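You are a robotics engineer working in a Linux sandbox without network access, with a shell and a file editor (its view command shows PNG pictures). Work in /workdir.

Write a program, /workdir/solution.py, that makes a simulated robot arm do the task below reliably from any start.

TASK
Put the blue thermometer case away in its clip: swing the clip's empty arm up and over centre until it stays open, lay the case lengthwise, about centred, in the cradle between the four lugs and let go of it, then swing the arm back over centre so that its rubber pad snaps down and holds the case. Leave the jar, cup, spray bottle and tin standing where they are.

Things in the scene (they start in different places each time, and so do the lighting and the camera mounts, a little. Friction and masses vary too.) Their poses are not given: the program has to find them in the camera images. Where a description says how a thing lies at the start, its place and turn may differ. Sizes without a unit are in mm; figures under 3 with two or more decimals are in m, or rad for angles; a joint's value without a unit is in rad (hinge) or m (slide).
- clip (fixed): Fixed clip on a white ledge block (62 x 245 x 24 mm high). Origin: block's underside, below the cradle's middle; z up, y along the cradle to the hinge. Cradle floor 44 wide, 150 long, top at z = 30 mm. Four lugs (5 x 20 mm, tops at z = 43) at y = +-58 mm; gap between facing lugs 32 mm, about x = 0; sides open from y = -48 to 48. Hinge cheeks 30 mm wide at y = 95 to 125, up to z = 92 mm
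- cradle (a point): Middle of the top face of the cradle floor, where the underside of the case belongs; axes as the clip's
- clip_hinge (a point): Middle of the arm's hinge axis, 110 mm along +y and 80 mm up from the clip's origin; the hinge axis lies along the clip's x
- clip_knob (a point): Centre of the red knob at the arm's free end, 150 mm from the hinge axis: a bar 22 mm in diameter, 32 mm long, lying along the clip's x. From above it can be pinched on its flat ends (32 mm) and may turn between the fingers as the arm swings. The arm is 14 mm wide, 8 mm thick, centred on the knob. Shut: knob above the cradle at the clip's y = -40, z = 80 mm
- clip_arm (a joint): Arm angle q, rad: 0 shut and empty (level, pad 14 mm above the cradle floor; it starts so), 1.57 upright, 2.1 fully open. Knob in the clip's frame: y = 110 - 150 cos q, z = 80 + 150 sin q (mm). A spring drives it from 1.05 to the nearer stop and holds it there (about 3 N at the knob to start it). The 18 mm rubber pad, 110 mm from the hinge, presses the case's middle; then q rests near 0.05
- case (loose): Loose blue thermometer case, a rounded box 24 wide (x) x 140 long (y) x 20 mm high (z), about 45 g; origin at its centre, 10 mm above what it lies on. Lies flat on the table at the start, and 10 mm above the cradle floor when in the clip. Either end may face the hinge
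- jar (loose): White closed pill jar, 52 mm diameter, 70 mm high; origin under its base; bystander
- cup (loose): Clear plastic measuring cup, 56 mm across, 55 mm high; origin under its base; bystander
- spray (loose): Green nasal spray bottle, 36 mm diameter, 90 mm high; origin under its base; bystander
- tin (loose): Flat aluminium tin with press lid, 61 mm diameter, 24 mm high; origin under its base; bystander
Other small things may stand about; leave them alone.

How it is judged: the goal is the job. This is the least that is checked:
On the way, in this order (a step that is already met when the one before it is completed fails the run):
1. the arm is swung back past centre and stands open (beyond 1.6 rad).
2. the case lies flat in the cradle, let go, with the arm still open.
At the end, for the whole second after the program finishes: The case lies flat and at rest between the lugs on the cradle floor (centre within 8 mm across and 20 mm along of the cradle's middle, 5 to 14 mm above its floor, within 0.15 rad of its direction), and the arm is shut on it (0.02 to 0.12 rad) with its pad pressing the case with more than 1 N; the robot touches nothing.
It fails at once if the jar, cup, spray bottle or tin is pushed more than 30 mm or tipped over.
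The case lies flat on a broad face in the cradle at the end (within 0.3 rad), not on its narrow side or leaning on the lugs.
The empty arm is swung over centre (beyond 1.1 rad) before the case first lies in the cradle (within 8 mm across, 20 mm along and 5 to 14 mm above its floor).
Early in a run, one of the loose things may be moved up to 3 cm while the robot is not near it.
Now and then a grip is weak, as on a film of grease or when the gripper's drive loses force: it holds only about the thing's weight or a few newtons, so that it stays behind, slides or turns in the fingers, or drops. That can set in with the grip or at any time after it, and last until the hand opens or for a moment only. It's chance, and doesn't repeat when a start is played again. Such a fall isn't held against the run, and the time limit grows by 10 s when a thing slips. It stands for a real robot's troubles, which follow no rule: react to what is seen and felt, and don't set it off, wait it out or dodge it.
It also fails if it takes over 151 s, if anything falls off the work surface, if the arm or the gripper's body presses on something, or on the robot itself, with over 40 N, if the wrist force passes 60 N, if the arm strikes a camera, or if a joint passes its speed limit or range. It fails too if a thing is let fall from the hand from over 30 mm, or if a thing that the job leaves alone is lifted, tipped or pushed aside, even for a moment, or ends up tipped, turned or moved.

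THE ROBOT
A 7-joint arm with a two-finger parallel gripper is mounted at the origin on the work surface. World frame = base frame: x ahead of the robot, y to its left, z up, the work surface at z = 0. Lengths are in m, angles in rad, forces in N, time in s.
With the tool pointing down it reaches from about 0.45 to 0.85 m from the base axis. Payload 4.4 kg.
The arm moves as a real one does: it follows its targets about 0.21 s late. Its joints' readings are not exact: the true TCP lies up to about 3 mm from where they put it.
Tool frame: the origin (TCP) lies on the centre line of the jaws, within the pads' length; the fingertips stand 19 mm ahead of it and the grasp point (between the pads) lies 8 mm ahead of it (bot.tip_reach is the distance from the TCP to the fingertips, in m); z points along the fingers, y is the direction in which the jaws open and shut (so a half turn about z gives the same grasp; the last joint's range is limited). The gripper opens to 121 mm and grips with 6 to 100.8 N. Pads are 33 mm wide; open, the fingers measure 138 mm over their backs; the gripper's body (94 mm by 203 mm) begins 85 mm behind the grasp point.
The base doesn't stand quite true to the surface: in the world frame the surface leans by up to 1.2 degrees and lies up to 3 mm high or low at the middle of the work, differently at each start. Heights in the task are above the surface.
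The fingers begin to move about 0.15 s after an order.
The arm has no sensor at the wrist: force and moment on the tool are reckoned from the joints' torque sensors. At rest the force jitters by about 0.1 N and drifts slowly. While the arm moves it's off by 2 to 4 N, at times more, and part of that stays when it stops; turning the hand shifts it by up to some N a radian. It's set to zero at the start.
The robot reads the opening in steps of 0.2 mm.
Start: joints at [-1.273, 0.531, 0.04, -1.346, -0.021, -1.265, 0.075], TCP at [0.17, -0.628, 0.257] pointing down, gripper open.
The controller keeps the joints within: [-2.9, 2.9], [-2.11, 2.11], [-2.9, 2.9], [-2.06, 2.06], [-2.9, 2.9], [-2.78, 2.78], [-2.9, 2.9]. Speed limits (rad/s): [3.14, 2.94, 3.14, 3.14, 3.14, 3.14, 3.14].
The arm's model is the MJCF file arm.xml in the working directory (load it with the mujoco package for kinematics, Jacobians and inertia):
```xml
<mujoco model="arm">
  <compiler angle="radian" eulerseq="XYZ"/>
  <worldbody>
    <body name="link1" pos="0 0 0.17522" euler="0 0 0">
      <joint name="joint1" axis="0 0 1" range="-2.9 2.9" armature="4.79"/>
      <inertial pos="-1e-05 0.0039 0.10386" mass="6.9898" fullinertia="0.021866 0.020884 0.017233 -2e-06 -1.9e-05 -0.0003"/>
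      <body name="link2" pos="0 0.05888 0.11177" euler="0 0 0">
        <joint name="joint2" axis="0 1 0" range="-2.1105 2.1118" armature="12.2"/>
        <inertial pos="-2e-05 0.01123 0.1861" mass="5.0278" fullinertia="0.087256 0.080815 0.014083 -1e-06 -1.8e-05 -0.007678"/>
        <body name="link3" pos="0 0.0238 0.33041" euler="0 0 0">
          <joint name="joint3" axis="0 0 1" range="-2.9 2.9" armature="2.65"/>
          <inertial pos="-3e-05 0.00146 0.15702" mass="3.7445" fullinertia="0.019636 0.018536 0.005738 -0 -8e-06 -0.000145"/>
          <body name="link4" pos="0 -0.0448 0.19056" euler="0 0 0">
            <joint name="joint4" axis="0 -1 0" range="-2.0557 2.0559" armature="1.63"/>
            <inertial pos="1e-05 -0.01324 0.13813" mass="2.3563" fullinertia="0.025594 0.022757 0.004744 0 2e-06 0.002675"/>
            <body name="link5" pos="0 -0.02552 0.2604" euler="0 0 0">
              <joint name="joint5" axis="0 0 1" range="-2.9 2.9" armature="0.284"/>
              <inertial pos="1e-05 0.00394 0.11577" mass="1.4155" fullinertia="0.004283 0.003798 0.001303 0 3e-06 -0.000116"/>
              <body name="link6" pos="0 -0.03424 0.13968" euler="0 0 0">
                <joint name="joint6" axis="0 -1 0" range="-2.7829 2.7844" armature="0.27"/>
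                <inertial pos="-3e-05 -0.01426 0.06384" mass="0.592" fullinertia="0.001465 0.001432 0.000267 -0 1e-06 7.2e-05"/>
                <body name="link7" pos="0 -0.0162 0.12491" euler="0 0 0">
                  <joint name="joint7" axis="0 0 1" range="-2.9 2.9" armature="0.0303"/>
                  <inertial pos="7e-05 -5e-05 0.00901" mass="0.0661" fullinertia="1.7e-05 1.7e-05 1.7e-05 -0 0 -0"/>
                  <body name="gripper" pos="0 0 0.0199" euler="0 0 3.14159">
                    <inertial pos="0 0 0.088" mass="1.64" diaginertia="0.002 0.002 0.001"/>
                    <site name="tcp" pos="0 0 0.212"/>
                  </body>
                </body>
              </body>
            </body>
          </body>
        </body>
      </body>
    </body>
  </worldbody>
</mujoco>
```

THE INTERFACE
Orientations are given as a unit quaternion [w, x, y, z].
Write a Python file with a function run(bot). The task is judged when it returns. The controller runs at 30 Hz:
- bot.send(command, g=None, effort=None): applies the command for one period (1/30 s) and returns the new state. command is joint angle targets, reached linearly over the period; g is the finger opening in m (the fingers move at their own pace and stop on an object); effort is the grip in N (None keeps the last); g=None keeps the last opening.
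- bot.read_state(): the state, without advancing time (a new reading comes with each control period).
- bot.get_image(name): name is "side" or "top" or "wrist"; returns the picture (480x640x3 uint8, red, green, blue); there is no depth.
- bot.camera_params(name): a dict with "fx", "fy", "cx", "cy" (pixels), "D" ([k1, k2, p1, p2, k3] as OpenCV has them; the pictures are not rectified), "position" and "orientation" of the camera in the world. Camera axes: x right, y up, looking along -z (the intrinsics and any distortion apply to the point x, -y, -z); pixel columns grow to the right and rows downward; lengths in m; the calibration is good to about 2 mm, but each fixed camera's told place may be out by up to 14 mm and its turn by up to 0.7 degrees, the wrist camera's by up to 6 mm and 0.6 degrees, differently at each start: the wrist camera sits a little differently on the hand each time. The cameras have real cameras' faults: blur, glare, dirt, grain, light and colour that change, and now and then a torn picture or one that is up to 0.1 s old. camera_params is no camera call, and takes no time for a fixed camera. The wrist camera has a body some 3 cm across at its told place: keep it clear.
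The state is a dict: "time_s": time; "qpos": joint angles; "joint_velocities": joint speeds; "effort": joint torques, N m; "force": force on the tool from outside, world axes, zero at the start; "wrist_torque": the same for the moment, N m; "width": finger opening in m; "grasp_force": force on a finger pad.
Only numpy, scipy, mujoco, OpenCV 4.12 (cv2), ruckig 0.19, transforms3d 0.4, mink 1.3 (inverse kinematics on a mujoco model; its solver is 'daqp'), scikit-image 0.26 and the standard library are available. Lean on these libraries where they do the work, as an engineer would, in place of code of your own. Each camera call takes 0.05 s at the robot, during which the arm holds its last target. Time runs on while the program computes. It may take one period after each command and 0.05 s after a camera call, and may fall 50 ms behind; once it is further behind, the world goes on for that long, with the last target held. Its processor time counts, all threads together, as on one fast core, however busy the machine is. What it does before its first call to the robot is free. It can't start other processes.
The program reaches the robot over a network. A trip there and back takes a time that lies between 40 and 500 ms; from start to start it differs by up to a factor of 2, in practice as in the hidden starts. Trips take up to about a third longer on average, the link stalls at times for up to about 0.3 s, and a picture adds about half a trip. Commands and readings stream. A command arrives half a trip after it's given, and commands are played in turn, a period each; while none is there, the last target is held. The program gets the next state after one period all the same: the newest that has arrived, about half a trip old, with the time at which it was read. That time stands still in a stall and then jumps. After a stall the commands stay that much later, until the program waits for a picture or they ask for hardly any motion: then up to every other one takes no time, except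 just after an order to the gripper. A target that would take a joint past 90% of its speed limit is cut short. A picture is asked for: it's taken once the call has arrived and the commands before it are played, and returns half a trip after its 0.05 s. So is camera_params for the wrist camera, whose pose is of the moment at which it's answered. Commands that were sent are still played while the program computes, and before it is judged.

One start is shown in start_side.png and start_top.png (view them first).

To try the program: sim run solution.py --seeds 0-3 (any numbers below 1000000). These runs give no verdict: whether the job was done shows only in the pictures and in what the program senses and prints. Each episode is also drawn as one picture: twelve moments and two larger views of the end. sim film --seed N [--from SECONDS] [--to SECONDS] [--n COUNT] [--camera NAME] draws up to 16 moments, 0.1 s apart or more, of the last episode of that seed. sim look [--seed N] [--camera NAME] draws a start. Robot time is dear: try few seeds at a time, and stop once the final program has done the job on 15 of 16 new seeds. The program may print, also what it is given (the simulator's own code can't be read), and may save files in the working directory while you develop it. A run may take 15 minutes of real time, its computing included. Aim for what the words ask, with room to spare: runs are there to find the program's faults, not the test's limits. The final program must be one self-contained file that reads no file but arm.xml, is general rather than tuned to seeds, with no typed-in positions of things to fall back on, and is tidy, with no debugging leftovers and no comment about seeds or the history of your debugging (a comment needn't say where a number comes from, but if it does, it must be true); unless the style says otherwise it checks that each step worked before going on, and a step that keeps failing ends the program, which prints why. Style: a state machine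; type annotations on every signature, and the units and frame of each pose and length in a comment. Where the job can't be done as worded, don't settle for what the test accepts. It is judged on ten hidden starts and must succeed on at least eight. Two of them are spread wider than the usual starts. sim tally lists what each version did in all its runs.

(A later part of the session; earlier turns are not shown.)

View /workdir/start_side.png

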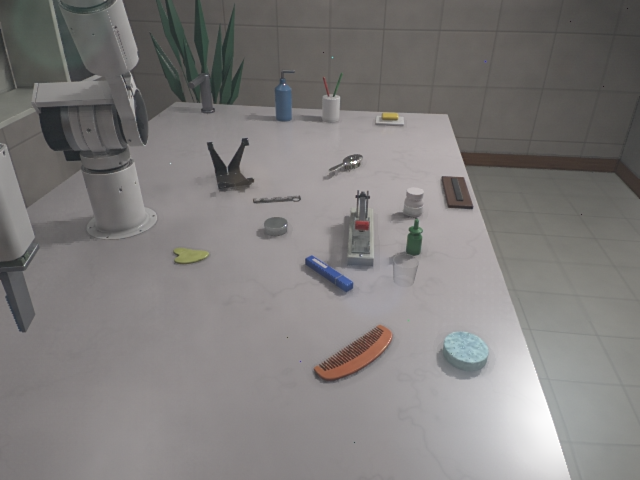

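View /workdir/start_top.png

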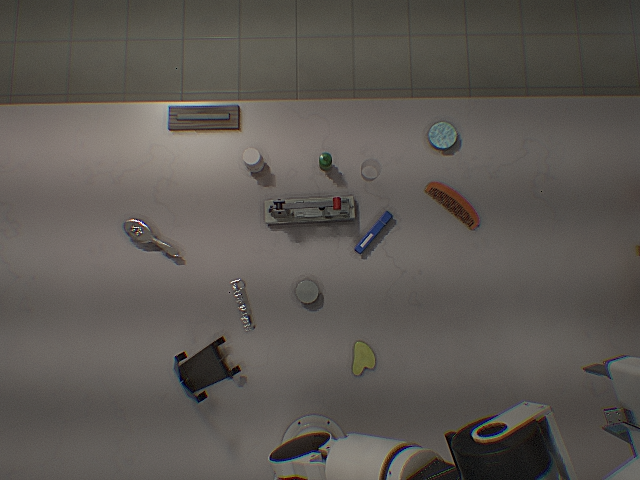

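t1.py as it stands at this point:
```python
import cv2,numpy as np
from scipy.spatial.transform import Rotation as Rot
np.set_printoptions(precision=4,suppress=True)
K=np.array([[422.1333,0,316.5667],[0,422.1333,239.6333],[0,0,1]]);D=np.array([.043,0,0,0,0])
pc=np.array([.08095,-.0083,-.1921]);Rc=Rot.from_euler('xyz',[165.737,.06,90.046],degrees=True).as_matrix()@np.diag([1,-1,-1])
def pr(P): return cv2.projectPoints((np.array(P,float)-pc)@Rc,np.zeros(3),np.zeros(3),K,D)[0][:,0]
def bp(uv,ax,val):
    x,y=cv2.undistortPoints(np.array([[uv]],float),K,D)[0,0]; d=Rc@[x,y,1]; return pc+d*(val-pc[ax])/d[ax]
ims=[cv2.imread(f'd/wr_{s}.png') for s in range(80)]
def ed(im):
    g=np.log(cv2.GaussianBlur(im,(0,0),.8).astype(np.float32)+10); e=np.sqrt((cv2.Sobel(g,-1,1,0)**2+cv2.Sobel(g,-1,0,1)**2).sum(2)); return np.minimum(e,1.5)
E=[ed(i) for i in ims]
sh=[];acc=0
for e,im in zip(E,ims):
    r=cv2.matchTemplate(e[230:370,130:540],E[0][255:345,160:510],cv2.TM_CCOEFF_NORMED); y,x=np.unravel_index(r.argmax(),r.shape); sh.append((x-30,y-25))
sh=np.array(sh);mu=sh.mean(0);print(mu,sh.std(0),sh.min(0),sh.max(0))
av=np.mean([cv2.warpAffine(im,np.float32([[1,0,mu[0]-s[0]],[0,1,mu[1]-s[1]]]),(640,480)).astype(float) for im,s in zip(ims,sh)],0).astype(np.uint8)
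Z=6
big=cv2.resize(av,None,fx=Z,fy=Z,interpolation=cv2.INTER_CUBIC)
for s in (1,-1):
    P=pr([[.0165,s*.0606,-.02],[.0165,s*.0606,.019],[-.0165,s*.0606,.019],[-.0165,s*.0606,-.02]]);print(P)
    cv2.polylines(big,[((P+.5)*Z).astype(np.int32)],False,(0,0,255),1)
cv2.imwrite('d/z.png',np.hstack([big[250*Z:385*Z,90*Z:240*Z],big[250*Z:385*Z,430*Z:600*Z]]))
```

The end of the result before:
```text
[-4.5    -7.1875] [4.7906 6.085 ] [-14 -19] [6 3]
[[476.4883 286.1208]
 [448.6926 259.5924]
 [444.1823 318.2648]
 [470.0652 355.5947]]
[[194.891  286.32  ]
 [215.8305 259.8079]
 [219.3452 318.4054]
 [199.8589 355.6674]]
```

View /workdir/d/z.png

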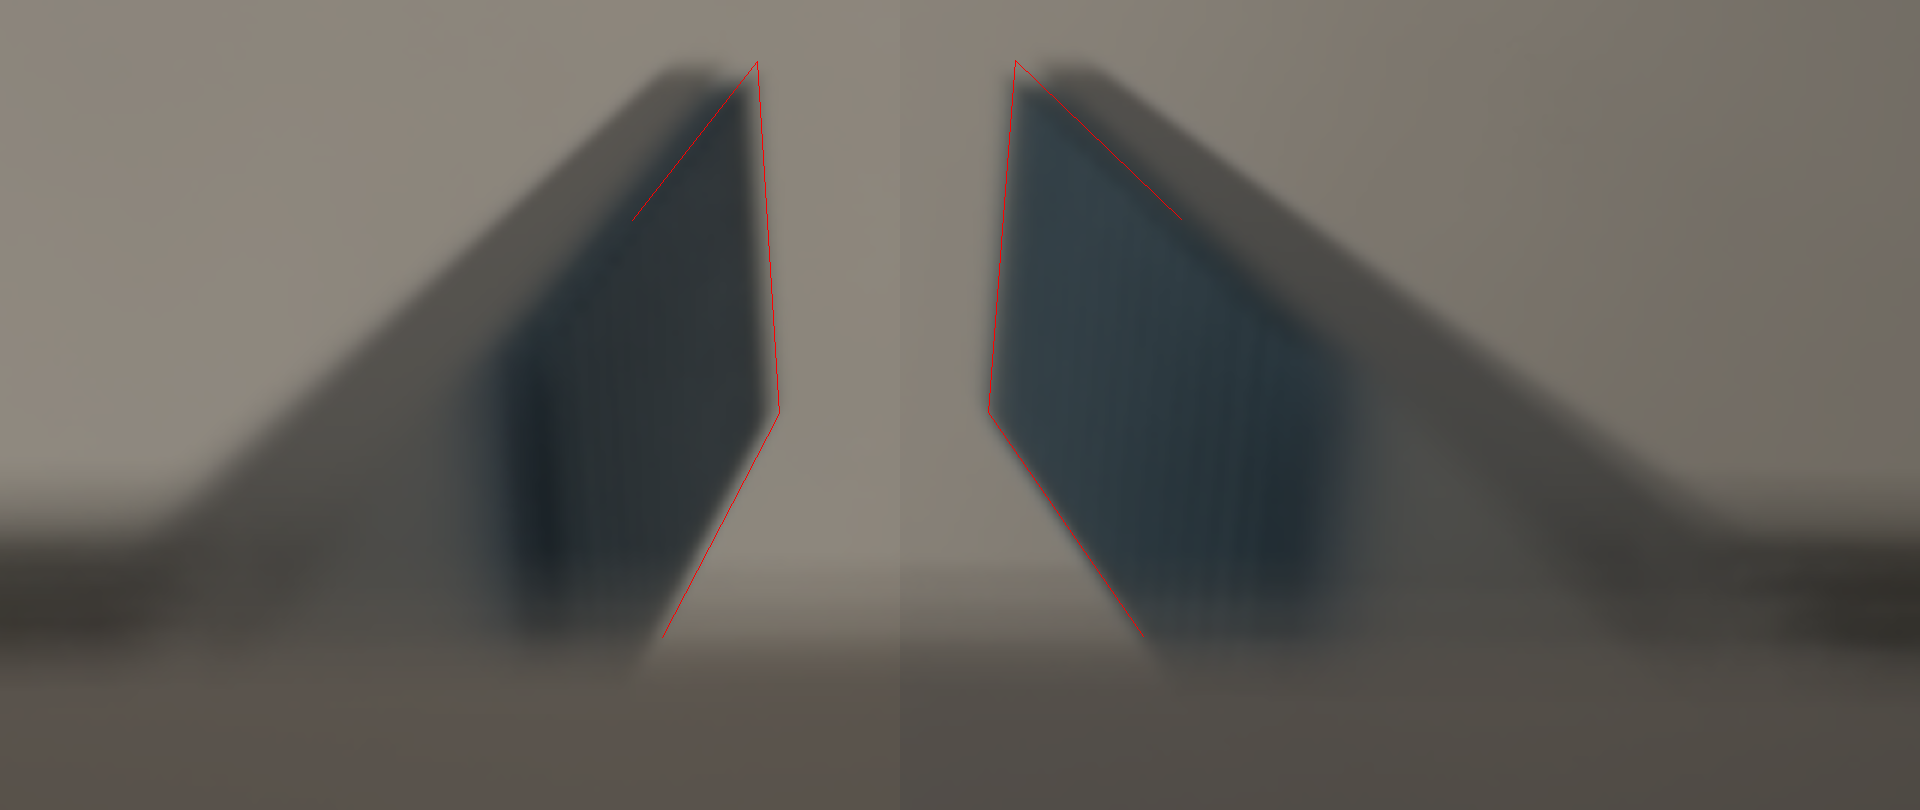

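```bash
cd /workdir; cat > part1.py <<'E'
"""Put the thermometer case away in its over-centre clip.

The fixed cameras find the clip's knob and the case roughly. The wrist camera then measures
them by fitting their known outlines to the edges in its pictures; its own seat on the hand
is measured in the same fits, from the fingers and from views half a turn apart.

Units are m, rad, N and s unless a comment says px. A pose is a 4x4 matrix. Frames:
  world   the robot's base: x ahead, y left, z up
  tool    at the TCP: z along the fingers, y along the jaws' travel, wrist camera on the +x side
  clip    under the cradle's middle: z up, y along the cradle to the hinge
  case    at its centre: y along its length, z out of the face that is up
  camera  OpenCV's: x right, y down, z ahead
"""
from __future__ import annotations

import itertools
from collections import Counter
from enum import Enum, auto
from typing import Any, Callable, Iterable, NamedTuple

import cv2
import mink
import mujoco
import numpy as np
from ruckig import InputParameter, Ruckig, Trajectory
from scipy.optimize import least_squares
from scipy.spatial.transform import Rotation

Array = np.ndarray
cv2.setNumThreads(1)

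RATE = 30.0  # commands per second

# Clip (m, clip frame) and its arm's angle (rad).
HINGE = np.array([0.0, 0.110, 0.080])
ARM_LENGTH = 0.150
KNOB_LENGTH, KNOB_RADIUS = 0.032, 0.011
FLOOR_TOP, LUG_TOP = 0.030, 0.043
ARM_OPEN, ARM_ON_CASE = 2.1, 0.05

# Case (m, case frame) and its centre when it is put away (m, clip frame).
CASE_SIZE = np.array([0.024, 0.140, 0.020])
CASE_ROUNDING = 0.004
SEAT = np.array([0.0, 0.0, FLOOR_TOP + CASE_SIZE[2] / 2])

# Hand (m, tool frame).
TIP = 0.019
FULL_OPENING = 0.121


class Trouble(Exception):
    """A step did not work; the message says why."""


# ---------------------------------------------------------------------------- geometry

def pose_of(position: Iterable[float], turn: Iterable[float] = (0.0, 0.0, 0.0)) -> Array:
    """Pose from a position (m) and a rotation vector (rad), both in the parent frame."""
    pose = np.eye(4)
    pose[:3, :3] = cv2.Rodrigues(np.array(turn, float))[0]
    pose[:3, 3] = position
    return pose


def apply(pose: Array, points: Any) -> Array:
    """Points (..., 3; m) taken from a pose's own frame to its parent frame."""
    return np.asarray(points, float) @ pose[:3, :3].T + pose[:3, 3]


def heading(pose: Array) -> float:
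    """Direction (rad about the parent's z) of a pose's y axis."""
    return float(np.arctan2(pose[1, 1], pose[0, 1]))


def level_pose(position: Iterable[float], direction: float) -> Array:
    """Upright pose at a position (m) whose y axis has the given heading (rad)."""
    return pose_of(position, (0.0, 0.0, direction - np.pi / 2))


def wrap(angle: float, period: float = 2 * np.pi) -> float:
    """The angle (rad) brought within half a period of zero."""
    return (angle + period / 2) % period - period / 2


def box(x: Iterable[float], y: Iterable[float], z: Iterable[float]) -> Array:
    """Corners (8, 3) of a box from its limits (m) along each axis."""
    return np.array(list(itertools.product(x, y, z)), float)


def bar(centre: Array, length: float, radius: float) -> Array:
    """Points on the two rims of a cylinder that lies along x (m, frame of its centre)."""
    turns = np.linspace(0, 2 * np.pi, 24, endpoint=False)
    return centre + np.array([(x, radius * np.cos(a), radius * np.sin(a))
                              for x in (-length / 2, length / 2) for a in turns])


def knob_at(angle: float) -> Array:
    """The knob's centre (m, clip frame) at an arm angle (rad)."""
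    return HINGE + ARM_LENGTH * np.array([0.0, -np.cos(angle), np.sin(angle)])


def pieces(edges: Any, length: float = 0.015) -> Array:
    """Edges (n, 2, 3; m) cut into pieces no longer than length (m)."""
    cut = []
    for a, b in np.asarray(edges, float):
        stops = np.linspace(a, b, int(np.linalg.norm(b - a) / length) + 2)
        cut.append(np.stack([stops[:-1], stops[1:]], axis=1))
    return np.concatenate(cut)


# ---------------------------------------------------------------------------- what is looked for

class Shape(NamedTuple):
    """Something with visible edges (m, in the frame of the body it belongs to)."""
    look: str  # "red", "blue" or "dark" inside its edges, or "any"
    solid: Array | None = None  # (n, 3): a convex solid, of which the outline is seen
    edges: Array | None = None  # (n, 2, 3): fixed edges, the inside to their right in the picture


def knob_shape(angle: float) -> Shape:
    """The knob (clip frame) at an arm angle (rad)."""
    return Shape("red", solid=bar(knob_at(angle), KNOB_LENGTH, KNOB_RADIUS))


def case_shape(size: Array = CASE_SIZE) -> Shape:
    """The case (case frame) as a rounded box of the given size (m)."""
    rays = box((-1, 0, 1), (-1, 0, 1), (-1, 0, 1))
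    rays = rays[np.any(rays, axis=1)]
    ball = CASE_ROUNDING * rays / np.linalg.norm(rays, axis=1, keepdims=True)
    core = box(*[(-h, h) for h in size / 2 - CASE_ROUNDING])
    return Shape("blue", solid=(core[:, None] + ball).reshape(-1, 3))


def rails(half_width: float, y0: float, y1: float, z: float) -> list[Any]:
    """The two edges along y of a level strip that is centred on x = 0 (m, clip frame)."""
    return [[(x, y0, z), (x, y1, z)] for x in (-half_width, half_width)]


def rung(half_width: float, y: float, z: float) -> list[Any]:
    """An edge along x that is centred on x = 0 (m, clip frame)."""
    return [[(-half_width, y, z), (half_width, y, z)]]


# The shut clip as seen from above its middle plane: knob, hinge barrel, then the edges of
# the arm, the cradle floor and the block.
SHUT_CLIP = [
    knob_shape(0.0),
    Shape("dark", solid=bar(HINGE, 0.018, 0.010)),
    Shape("any", edges=pieces(
        rails(0.007, -0.020, 0.090, 0.084)
        + rails(0.022, -0.075, 0.075, FLOOR_TOP) + rung(0.020, -0.075, FLOOR_TOP)
        + rails(0.031, -0.090, 0.155, 0.024) + rung(0.028, -0.090, 0.024)
        + rung(0.028, 0.155, 0.024))),
]


def finger_shape() -> Shape:
    """Edges of the fully open fingers (tool frame): back, pad's tip and pad's far side."""
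    near, far, inner, tip = 0.0145, -0.0158, 0.0608, 0.018
    left = np.array([[(0.0165, -0.0715, -0.055), (0.0165, -0.0685, 0.012)],
                     [(near - 0.001, -inner, tip), (far + 0.001, -inner, tip)],
                     [(far, -inner, tip - 0.002), (far, -inner, -0.010)]])
    right = left[:, ::-1] * (1, -1, 1)
    return Shape("dark", edges=pieces(np.concatenate([left, right])))


FINGERS = finger_shape()


def hand_solids(opening: float) -> list[Array]:
    """The parts of the hand (m, tool frame) that hide things from the wrist camera."""
    solids = [box((-0.047, 0.047), (-0.100, 0.100), (-0.134, -0.077))]
    for side in (-1, 1):
        pad = side * opening / 2
        solids.append(box((-0.017, 0.017), (pad, pad + side * 0.011), (-0.070, TIP)))
        solids.append(box((-0.017, 0.018), (pad, pad + side * 0.070), (-0.080, -0.066)))
    return solids


# ---------------------------------------------------------------------------- pictures

class Lens:
    """A camera's intrinsics, and its told pose (m, world frame) when they were asked for."""

    def __init__(self, params: dict[str, Any]) -> None:
        self.matrix = np.array([[params["fx"], 0, params["cx"]],
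                                [0, params["fy"], params["cy"]], [0, 0, 1.0]])
        self.distortion = np.array(params["D"], float)
        turn = Rotation.from_quat(np.roll(params["orientation"], -1)) * Rotation.from_euler("x", np.pi)
        self.told_pose = pose_of(params["position"], turn.as_rotvec())

    def project(self, points: Array) -> Array:
        """Pixels (..., 2) of points (..., 3; m, camera frame)."""
        flat = np.ascontiguousarray(points, float).reshape(-1, 3)
        pixels = cv2.projectPoints(flat, np.zeros(3), np.zeros(3), self.matrix, self.distortion)[0]
        return pixels.reshape(*points.shape[:-1], 2)

    def lift(self, pixels: Array, camera: Array, height: float) -> Array:
        """Where the rays of pixels (n, 2) from a camera pose meet z = height (m, world frame)."""
        flat = cv2.undistortPoints(np.array(pixels, float).reshape(-1, 1, 2), self.matrix, self.distortion)
        rays = np.c_[flat[:, 0], np.ones(len(flat))] @ camera[:3, :3].T
        return camera[:3, 3] + rays * (height - camera[2, 3]) / rays[:, 2:]


class View:
    """A picture, with the pose (m, world frame) of what carries the camera.

    The camera's pose is carrier @ mount: the carrier is the tool for the wrist camera, and
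    the camera itself, with the identity for a mount, for a fixed one.
    """

    def __init__(self, image: Array, lens: Lens, carrier: Array, opening: float | None = None) -> None:
        self.lens, self.carrier, self.opening = lens, carrier, opening
        colour = cv2.GaussianBlur(image.astype(np.float32), (0, 0), 0.7)
        usual = np.median(colour[:340:8, ::8], axis=(0, 1))
        self.colour = colour / np.maximum(usual, 1.0)  # the work surface comes out near (1, 1, 1)
        red, green, blue = cv2.split(self.colour)
        self.layers = {"red": red - (green + blue) / 2, "blue": blue - (red + green) / 2,
                       "dark": -np.log((red + green + blue) / 3 + 0.1), "any": np.log(self.colour + 0.1)}

    def pixels(self, points: Array, mount: Array) -> Array:
        """Pixels (..., 2) of points (..., 3; m, world frame)."""
        return self.lens.project(apply(np.linalg.inv(self.carrier @ mount), points))

    def clear(self, mount: Array) -> Array:
        """Mask of the pixels that the hand does not cover."""
        mask = np.zeros(self.colour.shape[:2], np.uint8)
        mask[4:-4, 4:-4] = 1
        for solid in [] if self.opening is None else hand_solids(self.opening):
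            hull = cv2.convexHull(self.pixels(apply(self.carrier, solid), mount).astype(np.int32))
            cv2.fillConvexPoly(mask, hull, 0)
            cv2.polylines(mask, [hull], True, 0, 9)
        return mask

    def blobs(self, look: str, mount: Array) -> list[tuple[Array, float]]:
        """Outlines (n, 2; px) of red or blue patches, found at several strengths of colour."""
        red, green, blue = cv2.split(cv2.GaussianBlur(self.colour, (0, 0), 0.8) + 0.05)
        if look == "red":
            tint = (red - np.maximum(green, blue) - np.abs(green - blue)) / (red + green + blue)
        else:
            tint = (blue - np.maximum(red, green)) / (red + green + blue)
        tint *= self.clear(mount)
        found = []
        for level in (0.20, 0.12, 0.07, 0.04):
            mask = cv2.morphologyEx((tint > level).astype(np.uint8), cv2.MORPH_OPEN, np.ones((2, 2), np.uint8))
            mask = cv2.morphologyEx(mask, cv2.MORPH_CLOSE, np.ones((7, 7) if self.opening else (3, 3), np.uint8))
            for outline in cv2.findContours(mask, cv2.RETR_EXTERNAL, cv2.CHAIN_APPROX_NONE)[0]:
                if cv2.contourArea(outline) > 20:
                    found.append((outline[:, 0].astype(float), level))
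        return found

    def slopes(self, look: str, ends: Array, reach: int) -> tuple[Array, Array]:
        """Edge strength (n, 2 reach + 1) at whole-pixel steps across pieces (n, 2, 2; px).

        Also returns the pieces' outward normals (n, 2), along which the steps are counted.
        """
        along = ends[:, 1] - ends[:, 0]
        normals = along[:, ::-1] * (1, -1) / np.maximum(np.linalg.norm(along, axis=1, keepdims=True), 1e-6)
        steps = np.arange(-reach - 1, reach + 2)
        spots = (ends[:, None, None, 0] + np.linspace(0.05, 0.95, 9)[:, None, None] * along[:, None, None]
                 + steps[:, None] * normals[:, None, None]).astype(np.float32)
        values = cv2.remap(self.layers[look], spots.reshape(len(ends), -1, 2), None, cv2.INTER_LINEAR,
                           borderMode=cv2.BORDER_REPLICATE)
        profile = values.reshape(len(ends), 9, len(steps), -1).mean(axis=1)
        fall = profile[:, :-2] - profile[:, 2:]
        return (np.sqrt((fall ** 2).mean(axis=2)) if look == "any" else fall[..., 0]), normals


def edges_of(shape: Shape, pose: Array, view: View, mount: Array) -> Array:
    """The pieces of edge (n, 2, 3; m, body frame) that a shape at a pose (world) shows in a view."""
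    if shape.solid is None:
        return shape.edges
    pixels = view.pixels(apply(pose, shape.solid), mount).astype(np.float32)
    ring = cv2.convexHull(pixels, returnPoints=False)[:, 0]
    pairs = np.stack([ring, np.roll(ring, -1)], axis=1)
    long_enough = np.linalg.norm(pixels[pairs[:, 1]] - pixels[pairs[:, 0]], axis=1) > 2.5
    return pieces(shape.solid[pairs[long_enough]], 0.010) if long_enough.any() else np.empty((0, 2, 3))


class Matches(NamedTuple):
    """Pieces of a model's edges, and the picture edges found beside them."""
    view: View
    on_hand: bool
    points: Array  # (n, 3; m, body frame): middles of the pieces
    targets: Array  # (n, 2; px): where the picture's edge is
    normals: Array  # (n, 2)
    weights: Array  # (n,): 0 where no edge was found, 1 for a clear one


def match(shape: Shape, pose: Array, view: View, mount: Array, reach: int) -> Matches | None:
    """Search reach (px) to either side of the visible edges of a shape at a pose (world)."""
    edges = edges_of(shape, pose, view, mount)
    if len(edges) and shape is not FINGERS:
        ends = np.rint(view.pixels(apply(pose, edges), mount)).astype(int)
        columns, rows = np.clip(ends[..., 0], 0, 639), np.clip(ends[..., 1], 0, 479)
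        edges = edges[view.clear(mount)[rows, columns].all(axis=1)]
    if not len(edges):
        return None
    ends = view.pixels(apply(pose, edges), mount)
    strength, normals = view.slopes(shape.look, ends, reach + 1)
    before, here, after = strength[:, :-2], strength[:, 1:-1], strength[:, 2:]
    steps = np.arange(-reach, reach + 1)
    peaks = np.where((here >= before) & (here > after), here, 0.0)
    best = np.arange(len(edges)), np.argmax(peaks * np.exp(-0.5 * (steps / reach) ** 2), axis=1)
    bend = np.minimum(before[best] - 2 * here[best] + after[best], -1e-9)
    offsets = steps[best[1]] + np.clip(0.5 * (before[best] - after[best]) / bend, -0.5, 0.5)
    lengths = np.linalg.norm(ends[:, 1] - ends[:, 0], axis=1)
    weights = np.clip((peaks[best] - 0.015) / 0.08, 0, 1) * np.sqrt(np.minimum(lengths / 10, 1))
    points = edges.mean(axis=1)
    targets = view.pixels(apply(pose, points), mount) + offsets[:, None] * normals
    return Matches(view, shape is FINGERS, points, targets, normals, weights)


class Fit(NamedTuple):
    """The outcome of fitting a model to pictures."""
    pose: Array  # the body's pose (m, world frame)
    mount: Array  # the wrist camera's pose (m, tool frame)
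    support: float  # share of the model's visible edges that lie on edges in the pictures


def fit(shapes: list[Shape], pose: Array, spread: Iterable[float], views: list[View], mount: Array,
        reaches: Iterable[int], told_mount: Array | None = None) -> Fit:
    """Move a body from a guessed pose (world) until its shapes lie on the edges in the views.

    spread is how far the guess may be out (3 m and 3 rad, body frame) and reaches are the
    search distances (px) of the rounds. Given told_mount (tool frame), the wrist camera's
    mount is fitted too, with the fully open fingers as its marks.
    """
    sigma = np.array(spread, float)
    x = np.zeros(6)
    if told_mount is not None:
        error = np.linalg.inv(told_mount) @ mount
        sigma = np.r_[sigma, [0.003] * 3, [0.006] * 3]
        x = np.r_[x, error[:3, 3], cv2.Rodrigues(error[:3, :3])[0][:, 0]] / sigma

    def unpack(scaled: Array) -> tuple[Array, Array]:
        v = scaled * sigma
        return pose @ pose_of(v[:3], v[3:6]), mount if told_mount is None else told_mount @ pose_of(v[6:9], v[9:])

    def misses(scaled: Array, group: list[Matches]) -> Array:
        body, camera = unpack(scaled)
        return np.concatenate([
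            ((m.view.pixels(apply(m.view.carrier if m.on_hand else body, m.points), camera) - m.targets)
             * m.normals).sum(axis=1) for m in group])

    def residuals(scaled: Array, group: list[Matches], weights: Array, scale: float) -> Array:
        miss = misses(scaled, group) / scale
        return np.r_[weights * np.sign(miss) * np.sqrt(np.log1p(miss ** 2)), scaled]

    support = 0.0
    for reach in reaches:
        body, camera = unpack(x)
        group = [match(shape, body, view, camera, reach) for view in views for shape in shapes]
        if told_mount is not None:
            group += [match(FINGERS, view.carrier, view, camera, reach) for view in views]
        group = [m for m in group if m is not None]
        if not group:
            break
        weights = np.concatenate([m.weights for m in group])
        x = least_squares(residuals, x, args=(group, weights, 0.3 * reach), diff_step=None, max_nfev=8).x
        counted = np.concatenate([np.full(len(m.points), not (shapes and m.on_hand)) for m in group])
        on_edge = (np.abs(misses(x, group)) < 1.5) & (weights > 0.1)
        support = float(on_edge[counted].mean()) if counted.any() else 0.0
    return Fit(*unpack(x), support)


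def best_placement(shapes: list[Shape], poses: list[Array], view: View, mount: Array) -> Array:
    """The one of several poses (m, world frame) at which fixed edges agree best with a view."""
    score = np.zeros(len(poses))
    for shape in shapes:
        ends = view.pixels(np.concatenate([apply(pose, shape.edges) for pose in poses]), mount)
        strength = view.slopes(shape.look, ends, 1)[0].max(axis=1)
        score += np.sqrt(np.clip(strength, 0, 0.6)).reshape(len(poses), -1).sum(axis=1)
    return poses[int(np.argmax(score))]


def find_mount(view: View, told_mount: Array) -> Fit:
    """The wrist camera's pose (m, tool frame) from where it sees the fully open fingers."""
    grid = np.arange(-0.012, 0.0121, 0.001)
    shifts = [view.carrier @ pose_of((x, y, 0.0)) for x in grid for y in grid]
    seen = best_placement([FINGERS], shifts, view, told_mount)
    mount = np.linalg.inv(seen) @ view.carrier @ told_mount
    return fit([], np.eye(4), np.ones(6), [view], mount, (5, 3, 2), told_mount)


def find_patches(view: View, mount: Array, look: str, size: tuple[float, float], height: float) -> list[Array]:
    """Level poses (m, world frame) of patches within the arm's range, the likeliest first.

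    size (m) is the length and width expected of a patch that lies at the given height (m).
    """
    rated = []
    for outline, level in view.blobs(look, mount):
        points = view.lens.lift(outline, view.carrier @ mount, height)
        corners = cv2.boxPoints(cv2.minAreaRect(points[:, :2].astype(np.float32)))
        short, long = sorted([corners[1] - corners[0], corners[2] - corners[1]], key=np.linalg.norm)
        misfit = (np.log(np.linalg.norm(long) / size[0] + 1e-6) / 0.25) ** 2 \
            + (np.log(np.linalg.norm(short) / size[1] + 1e-6) / 0.35) ** 2
        centre = corners.mean(axis=0)
        if misfit < 8 and 0.33 < np.linalg.norm(centre) < 0.95 and centre[0] > 0:
            rated.append((misfit - 2 * np.log(level), level_pose((*centre, height), np.arctan2(long[1], long[0]))))
    poses: list[Array] = []
    for _, pose in sorted(rated, key=lambda item: item[0]):
        if all(np.linalg.norm(pose[:3, 3] - other[:3, 3]) > 0.03 for other in poses):
            poses.append(pose)
    return poses


def find_knobs(view: View, mount: Array, height: float = HINGE[2]) -> list[Array]:
    """Centres (m, world frame) of what may be the knob at a height (m), the likeliest first."""
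    return [pose[:3, 3] for pose in find_patches(view, mount, "red", (KNOB_LENGTH, 2 * KNOB_RADIUS), height)]


def find_cases(view: View, mount: Array, height: float = CASE_SIZE[2] / 2) -> list[Array]:
    """Poses (m, world frame) of what may be the case at a height (m), the likeliest first."""
    return find_patches(view, mount, "blue", (CASE_SIZE[1], CASE_SIZE[0] + 0.003), height)


def turn_clip_about(knob: Array, view: View, mount: Array) -> Array:
    """The shut clip's pose (m, world frame) from its knob's centre (m, world frame) and a view."""
    poses = [level_pose(knob, a) @ pose_of(-knob_at(0.0)) for a in np.radians(np.arange(0, 360, 0.75))]
    barrel = Shape("dark", edges=pieces([[(0.007, 0.100, 0.080), (-0.007, 0.100, 0.080)],
                                         [(-0.007, 0.120, 0.080), (0.007, 0.120, 0.080)]], 0.005))
    return best_placement([SHUT_CLIP[2]], poses, view, mount)
E
cat > dbg.py <<'E'
import cv2,numpy as np,pickle,mujoco
m=mujoco.MjModel.from_xml_path('arm.xml'); d=mujoco.MjData(m)
np.set_printoptions(precision=4,suppress=True,linewidth=160)
def fk(q):
    d.qpos[:]=q; mujoco.mj_kinematics(m,d); T=np.eye(4); T[:3,:3]=d.site_xmat[0].reshape(3,3); T[:3,3]=d.site_xpos[0]; return T
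def overlay(S,im,view,mount,items,Z=3,crop=True,reach=3):
    big=cv2.resize(np.ascontiguousarray(im[...,::-1]),None,fx=Z,fy=Z,interpolation=cv2.INTER_CUBIC); al=[]
    for sh,pose in items:
        e=S.edges_of(sh,pose,view,mount)
        if not len(e): continue
        px=view.pixels(S.apply(pose,e),mount); al.append(px.reshape(-1,2))
        for a,b in px: cv2.line(big,tuple(((a+.5)*Z).astype(int)),tuple(((b+.5)*Z).astype(int)),(0,255,0),1)
        mm=S.match(sh,pose,view,mount,reach)
        if mm:
            for t,w in zip(mm.targets,mm.weights):
                if w>0.1: cv2.circle(big,tuple(((t+.5)*Z).astype(int)),2,(0,255,255),-1)
    if crop:
        al=np.concatenate(al); lo=np.clip(al.min(0)-15,0,None).astype(int)*Z; hi=(al.max(0)+15).astype(int)*Z
        big=big[lo[1]:hi[1],lo[0]:hi[0]]
    return big
def tile(ims,n,path):
    rows=[]
    for i in range(0,len(ims),n):
        r=ims[i:i+n]; h=max(x.shape[0] for x in r); rows.append(np.hstack([np.pad(x,((0,h-x.shape[0]),(0,0),(0,0))) for x in r]))
    w=max(r.shape[1] for r in rows); cv2.imwrite(path,np.vstack([np.pad(r,((0,0),(0,w-r.shape[1]),(0,0))) for r in rows]))
def dv(A,B):
    E=np.linalg.inv(A)@B; return np.r_[E[:3,3]*1000,np.degrees(cv2.Rodrigues(E[:3,:3])[0][:,0])]
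E
cat > t2.py <<'E'
from dbg import *; import part1 as S,time
v=pickle.load(open('d/p1_566_-65.pkl','rb'))['views']
L=S.Lens(v[2]['c']); T=fk(v[2]['st']['qpos']); told=np.linalg.inv(T)@L.told_pose
R=[];res=[]
for s in range(80):
    im=cv2.imread(f'd/wr_{s}.png')[...,::-1]; t=time.process_time(); V=S.View(im,L,T,.1212); f=S.find_mount(V,told); t=time.process_time()-t
    R.append(np.r_[dv(told,f.mount),f.support,t])
    mm=S.match(S.FINGERS,T,V,f.mount,3); res.append(((mm.targets-V.pixels(S.apply(T,mm.points),f.mount))*mm.normals).sum(1))
R=np.array(R);print(R[:12]);print(R.mean(0),R.std(0),R.min(0),R.max(0),sep='\n'); print(np.median(res,0).reshape(2,-1)); print(np.std(res,0).reshape(2,-1))
Lt=S.Lens(v[1]['c'])
for s in range(24):
    V=S.View(cv2.imread(f'd/top_{s}.png')[...,::-1],Lt,Lt.told_pose); print(s,S.find_knobs(V,np.eye(4)),[(p[:2,3],round(np.linalg.norm(p[:2,3]),3)) for p in S.find_cases(V,np.eye(4))])
E
python t2.py
```

```text
[[-1.7683 -2.1866  0.5742  0.4733  0.085   0.2659  1.      0.0623]
 [ 3.4054 -1.181   0.1837  0.4609  0.1151  0.0334  1.      0.0539]
 [-0.4731 -2.6968 -2.0268  0.4358 -0.2494 -0.3042  1.      0.0521]
 [-0.     -0.      0.      0.      0.      0.      0.8889  0.0384]
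 [ 0.0117  2.817  -3.9199  0.2218 -0.0509  0.1901  0.9444  0.0539]
 [-1.01    5.1462 -0.9431  0.1872 -0.1681 -0.2113  1.      0.052 ]
 [-1.1142 -0.6072  3.9336  0.2989 -0.1907  0.1306  0.8333  0.0534]
 [ 1.1254  0.602   1.34    0.472   0.0106  0.1019  1.      0.0557]
 [ 1.4844 -0.7356  0.7991  0.3799 -0.053  -0.4204  1.      0.0547]
 [-1.9231  0.4645  1.4375  0.1988 -0.2412 -0.0825  1.      0.0492]
 [ 3.1839 -1.4722 -3.4903  0.358   0.1716  0.0937  1.      0.0494]
 [-1.3347 -2.748  -2.8708  0.4455 -0.3547 -0.2731  1.      0.0536]]
[ 0.5689  0.6976  0.0204  0.2988 -0.0576 -0.0838  0.9743  0.0502]
[1.9056 2.7501 2.5513 0.1504 0.1555 0.1797 0.081  0.0036]
[-3.5606 -9.9906 -5.3271 -0.0562 -0.4788 -0.4204  0.5     0.0361]
[4.6688 5.7212 5.1634 0.5954 0.2701 0.3051 1.     0.0623]
[[ 0.3654  0.1664  0.0088 -0.1431 -0.2764  0.0014  0.0307  0.0622  0.1277]
 [-0.3037 -0.1646 -0.046   0.0898  0.2747  0.0066 -0.036   0.0182  0.0086]]
[[0.4406 0.4674 0.4487 0.4006 0.2282 0.2041 0.1991 0.2277 0.2093]
 [0.5947 0.7307 0.7006 0.7014 0.772  0.3656 0.3576 0.4172 0.1279]]
0 [array([ 0.5646, -0.0682,  0.08  ])] [(array([ 0.5272, -0.2995]), np.float64(0.606)), (array([0.1858, 0.3394]), np.float64(0.387)), (array([ 0.0187, -0.4099]), np.float64(0.41)), (array([ 0.0623, -0.3924]), np.float64(0.397)), (array([ 0.0245, -0.5569]), np.float64(0.557))]
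1 [array([0.6351, 0.0965, 0.08  ])] [(array([ 0.4789, -0.3325]), np.float64(0.583)), (array([0.1569, 0.3598]), np.float64(0.393)), (array([ 0.0316, -0.4149]), np.float64(0.416)), (array([ 0.0046, -0.598 ]), np.float64(0.598)), (array([ 0.008 , -0.4478]), np.float64(0.448))]
2 [array([ 0.6186, -0.0082,  0.08  ]), array([0.8636, 0.1739, 0.08  ]), array([ 0.0842, -0.3992,  0.08  ])] [(array([ 0.4627, -0.1652]), np.float64(0.491)), (array([0.1713, 0.3043]), np.float64(0.349)), (array([ 0.0289, -0.6165]), np.float64(0.617)), (array([0.5705, 0.4113]), np.float64(0.703)), (array([ 0.0813, -0.4186]), np.float64(0.426)), (array([ 0.0606, -0.445 ]), np.float64(0.449))]
3 [array([ 0.6453, -0.0968,  0.08  ]), array([0.2085, 0.2935, 0.08  ]), array([0.2754, 0.3253, 0.08  ]), array([ 0.0798, -0.4711,  0.08  ]), array([ 0.1043, -0.3579,  0.08  ])] [(array([ 0.4443, -0.3504]), np.float64(0.566)), (array([0.1997, 0.3329]), np.float64(0.388)), (array([ 0.0034, -0.52  ]), np.float64(0.52)), (array([ 0.0979, -0.3645]), np.float64(0.377)), (array([ 0.2249, -0.7871]), np.float64(0.819)), (array([ 0.0819, -0.3939]), np.float64(0.402))]
4 [array([0.5065, 0.1152, 0.08  ]), array([ 0.5838, -0.3906,  0.08  ]), array([ 0.0724, -0.7536,  0.08  ])] [(array([ 0.5438, -0.1426]), np.float64(0.562)), (array([ 0.0384, -0.3933]), np.float64(0.395)), (array([ 0.0158, -0.4218]), np.float64(0.422)), (array([0.5353, 0.4334]), np.float64(0.689))]
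5 [array([ 0.5692, -0.0261,  0.08  ]), array([0.8509, 0.3567, 0.08  ])] [(array([ 0.5075, -0.3653]), np.float64(0.625)), (array([ 0.0333, -0.5439]), np.float64(0.545)), (array([0.1901, 0.3347]), np.float64(0.385)), (array([ 0.015 , -0.5145]), np.float64(0.515)), (array([ 0.0787, -0.3694]), np.float64(0.378)), (array([ 0.1951, -0.766 ]), np.float64(0.79)), (array([0.5596, 0.4249]), np.float64(0.703))]
6 [array([0.5329, 0.0029, 0.08  ]), array([0.8457, 0.3631, 0.08  ]), array([0.8482, 0.2406, 0.08  ]), array([0.8851, 0.2498, 0.08  ]), array([0.8846, 0.3104, 0.08  ]), array([ 0.0388, -0.4106,  0.08  ]), array([0.1731, 0.3028, 0.08  ])] [(array([ 0.5171, -0.2505]), np.float64(0.575)), (array([ 0.0169, -0.3896]), np.float64(0.39)), (array([0.159 , 0.3627]), np.float64(0.396)), (array([ 0.0015, -0.4285]), np.float64(0.429)), (array([ 0.0001, -0.581 ]), np.float64(0.581)), (array([ 0.0012, -0.8067]), np.float64(0.807))]
7 [array([0.4852, 0.0737, 0.08  ])] [(array([ 0.4721, -0.2973]), np.float64(0.558)), (array([ 0.0296, -0.5777]), np.float64(0.578)), (array([0.1954, 0.3318]), np.float64(0.385)), (array([ 0.1021, -0.4376]), np.float64(0.449))]
8 [array([0.4558, 0.0182, 0.08  ])] [(array([ 0.4919, -0.3475]), np.float64(0.602)), (array([ 0.0259, -0.5993]), np.float64(0.6)), (array([0.1874, 0.336 ]), np.float64(0.385)), (array([ 0.0152, -0.4876]), np.float64(0.488)), (array([ 0.815 , -0.3564]), np.float64(0.89))]
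9 [array([ 0.6546, -0.1058,  0.08  ]), array([0.8398, 0.2772, 0.08  ]), array([0.8845, 0.2606, 0.08  ])] [(array([ 0.4964, -0.1962]), np.float64(0.534)), (array([0.1761, 0.3276]), np.float64(0.372)), (array([ 0.0232, -0.4044]), np.float64(0.405)), (array([0.5493, 0.4114]), np.float64(0.686))]
10 [array([ 0.5257, -0.0829,  0.08  ]), array([0.8689, 0.321 , 0.08  ])] [(array([ 0.4632, -0.398 ]), np.float64(0.611)), (array([ 0.0249, -0.616 ]), np.float64(0.616)), (array([ 0.0033, -0.4459]), np.float64(0.446)), (array([ 0.0682, -0.4295]), np.float64(0.435)), (array([ 0.2023, -0.8218]), np.float64(0.846)), (array([ 0.0496, -0.4541]), np.float64(0.457))]
11 [array([ 0.6222, -0.0312,  0.08  ])] [(array([ 0.477 , -0.2809]), np.float64(0.554)), (array([ 0.046 , -0.4859]), np.float64(0.488))]
12 [array([0.4496, 0.1071, 0.08  ]), array([ 0.1042, -0.7533,  0.08  ])] [(array([ 0.5408, -0.2162]), np.float64(0.582)), (array([ 0.0531, -0.6435]), np.float64(0.646)), (array([ 0.0893, -0.5435]), np.float64(0.551)), (array([0.1879, 0.2832]), np.float64(0.34)), (array([0.579 , 0.4171]), np.float64(0.714)), (array([ 0.0671, -0.4869]), np.float64(0.491)), (array([ 0.8434, -0.3642]), np.float64(0.919)), (array([ 0.0542, -0.5704]), np.float64(0.573))]
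13 [array([ 0.6073, -0.0753,  0.08  ]), array([0.8663, 0.2733, 0.08  ])] [(array([ 0.4799, -0.1666]), np.float64(0.508)), (array([0.1737, 0.3064]), np.float64(0.352)), (array([0.5677, 0.4162]), np.float64(0.704)), (array([ 0.0167, -0.5954]), np.float64(0.596)), (array([ 0.0568, -0.4176]), np.float64(0.421)), (array([ 0.2236, -0.8089]), np.float64(0.839)), (array([ 0.0312, -0.4419]), np.float64(0.443))]
14 [array([0.6451, 0.0727, 0.08  ])] [(array([ 0.6197, -0.2021]), np.float64(0.652)), (array([ 0.0539, -0.4966]), np.float64(0.5)), (array([0.5428, 0.3996]), np.float64(0.674)), (array([ 0.0344, -0.4603]), np.float64(0.462)), (array([ 0.0086, -0.4911]), np.float64(0.491)), (array([ 0.0041, -0.6454]), np.float64(0.645))]
15 [array([0.4865, 0.0013, 0.08  ]), array([ 0.0896, -0.7453,  0.08  ]), array([ 0.1129, -0.7827,  0.08  ])] [(array([ 0.4567, -0.242 ]), np.float64(0.517)), (array([ 0.0028, -0.46  ]), np.float64(0.46)), (array([ 0.0086, -0.5563]), np.float64(0.556)), (array([ 0.0476, -0.3839]), np.float64(0.387)), (array([ 0.0247, -0.412 ]), np.float64(0.413))]
16 [array([0.4608, 0.088 , 0.08  ]), array([ 0.0658, -0.7837,  0.08  ])] [(array([ 0.5731, -0.2759]), np.float64(0.636)), (array([ 0.0063, -0.5321]), np.float64(0.532)), (array([ 0.0202, -0.6587]), np.float64(0.659)), (array([0.1554, 0.3144]), np.float64(0.351)), (array([ 0.0568, -0.4552]), np.float64(0.459)), (array([ 0.038 , -0.4915]), np.float64(0.493))]
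17 [array([0.5224, 0.0031, 0.08  ])] [(array([ 0.433 , -0.1361]), np.float64(0.454)), (array([0.1906, 0.3404]), np.float64(0.39)), (array([ 0.0245, -0.5738]), np.float64(0.574)), (array([ 0.0151, -0.4108]), np.float64(0.411)), (array([ 0.0622, -0.4043]), np.float64(0.409)), (array([ 0.0049, -0.5509]), np.float64(0.551)), (array([0.561 , 0.4204]), np.float64(0.701)), (array([ 0.196 , -0.7801]), np.float64(0.804))]
18 [array([ 0.6369, -0.0101,  0.08  ]), array([ 0.101 , -0.4055,  0.08  ]), array([ 0.0989, -0.764 ,  0.08  ])] [(array([ 0.5645, -0.1483]), np.float64(0.584)), (array([ 0.1968, -0.7928]), np.float64(0.817)), (array([ 0.022 , -0.4275]), np.float64(0.428)), (array([0.1902, 0.3149]), np.float64(0.368)), (array([ 0.091, -0.41 ]), np.float64(0.42))]
19 [array([0.5303, 0.1012, 0.08  ]), array([0.865, 0.236, 0.08 ]), array([ 0.0786, -0.7254,  0.08  ])] [(array([ 0.3796, -0.2964]), np.float64(0.482)), (array([ 0.0274, -0.4678]), np.float64(0.469)), (array([ 0.027 , -0.5652]), np.float64(0.566)), (array([ 0.0701, -0.4614]), np.float64(0.467)), (array([ 0.0674, -0.3777]), np.float64(0.384)), (array([ 0.8112, -0.3362]), np.float64(0.878))]
20 [array([0.5599, 0.0456, 0.08  ]), array([ 0.0014, -0.7508,  0.08  ])] [(array([ 0.4046, -0.3054]), np.float64(0.507)), (array([ 0.0621, -0.4976]), np.float64(0.501)), (array([0.1784, 0.3406]), np.float64(0.384)), (array([ 0.0414, -0.6109]), np.float64(0.612))]
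21 [array([ 0.6204, -0.0302,  0.08  ]), array([0.8935, 0.2068, 0.08  ])] [(array([ 0.5975, -0.193 ]), np.float64(0.628)), (array([ 0.0686, -0.4258]), np.float64(0.431)), (array([ 0.0101, -0.5425]), np.float64(0.543)), (array([0.2036, 0.3542]), np.float64(0.409)), (array([ 0.0508, -0.3915]), np.float64(0.395)), (array([ 0.024 , -0.4164]), np.float64(0.417)), (array([ 0.2076, -0.7562]), np.float64(0.784))]
22 [array([0.6516, 0.0172, 0.08  ])] [(array([ 0.5043, -0.3064]), np.float64(0.59)), (array([0.1797, 0.3229]), np.float64(0.37)), (array([ 0.0295, -0.5914]), np.float64(0.592)), (array([ 0.0993, -0.4565]), np.float64(0.467)), (array([ 0.0818, -0.4217]), np.float64(0.43)), (array([ 0.2232, -0.8143]), np.float64(0.844)), (array([ 0.0568, -0.4454]), np.float64(0.449))]
23 [array([ 0.6449, -0.0041,  0.08  ]), array([0.2553, 0.2176, 0.08  ]), array([0.3608, 0.0108, 0.08  ]), array([0.2478, 0.3075, 0.08  ])] [(array([ 0.6093, -0.1357]), np.float64(0.624)), (array([ 0.0191, -0.6331]), np.float64(0.633)), (array([ 0.0387, -0.4674]), np.float64(0.469)), (array([ 0.0607, -0.4377]), np.float64(0.442))]
```

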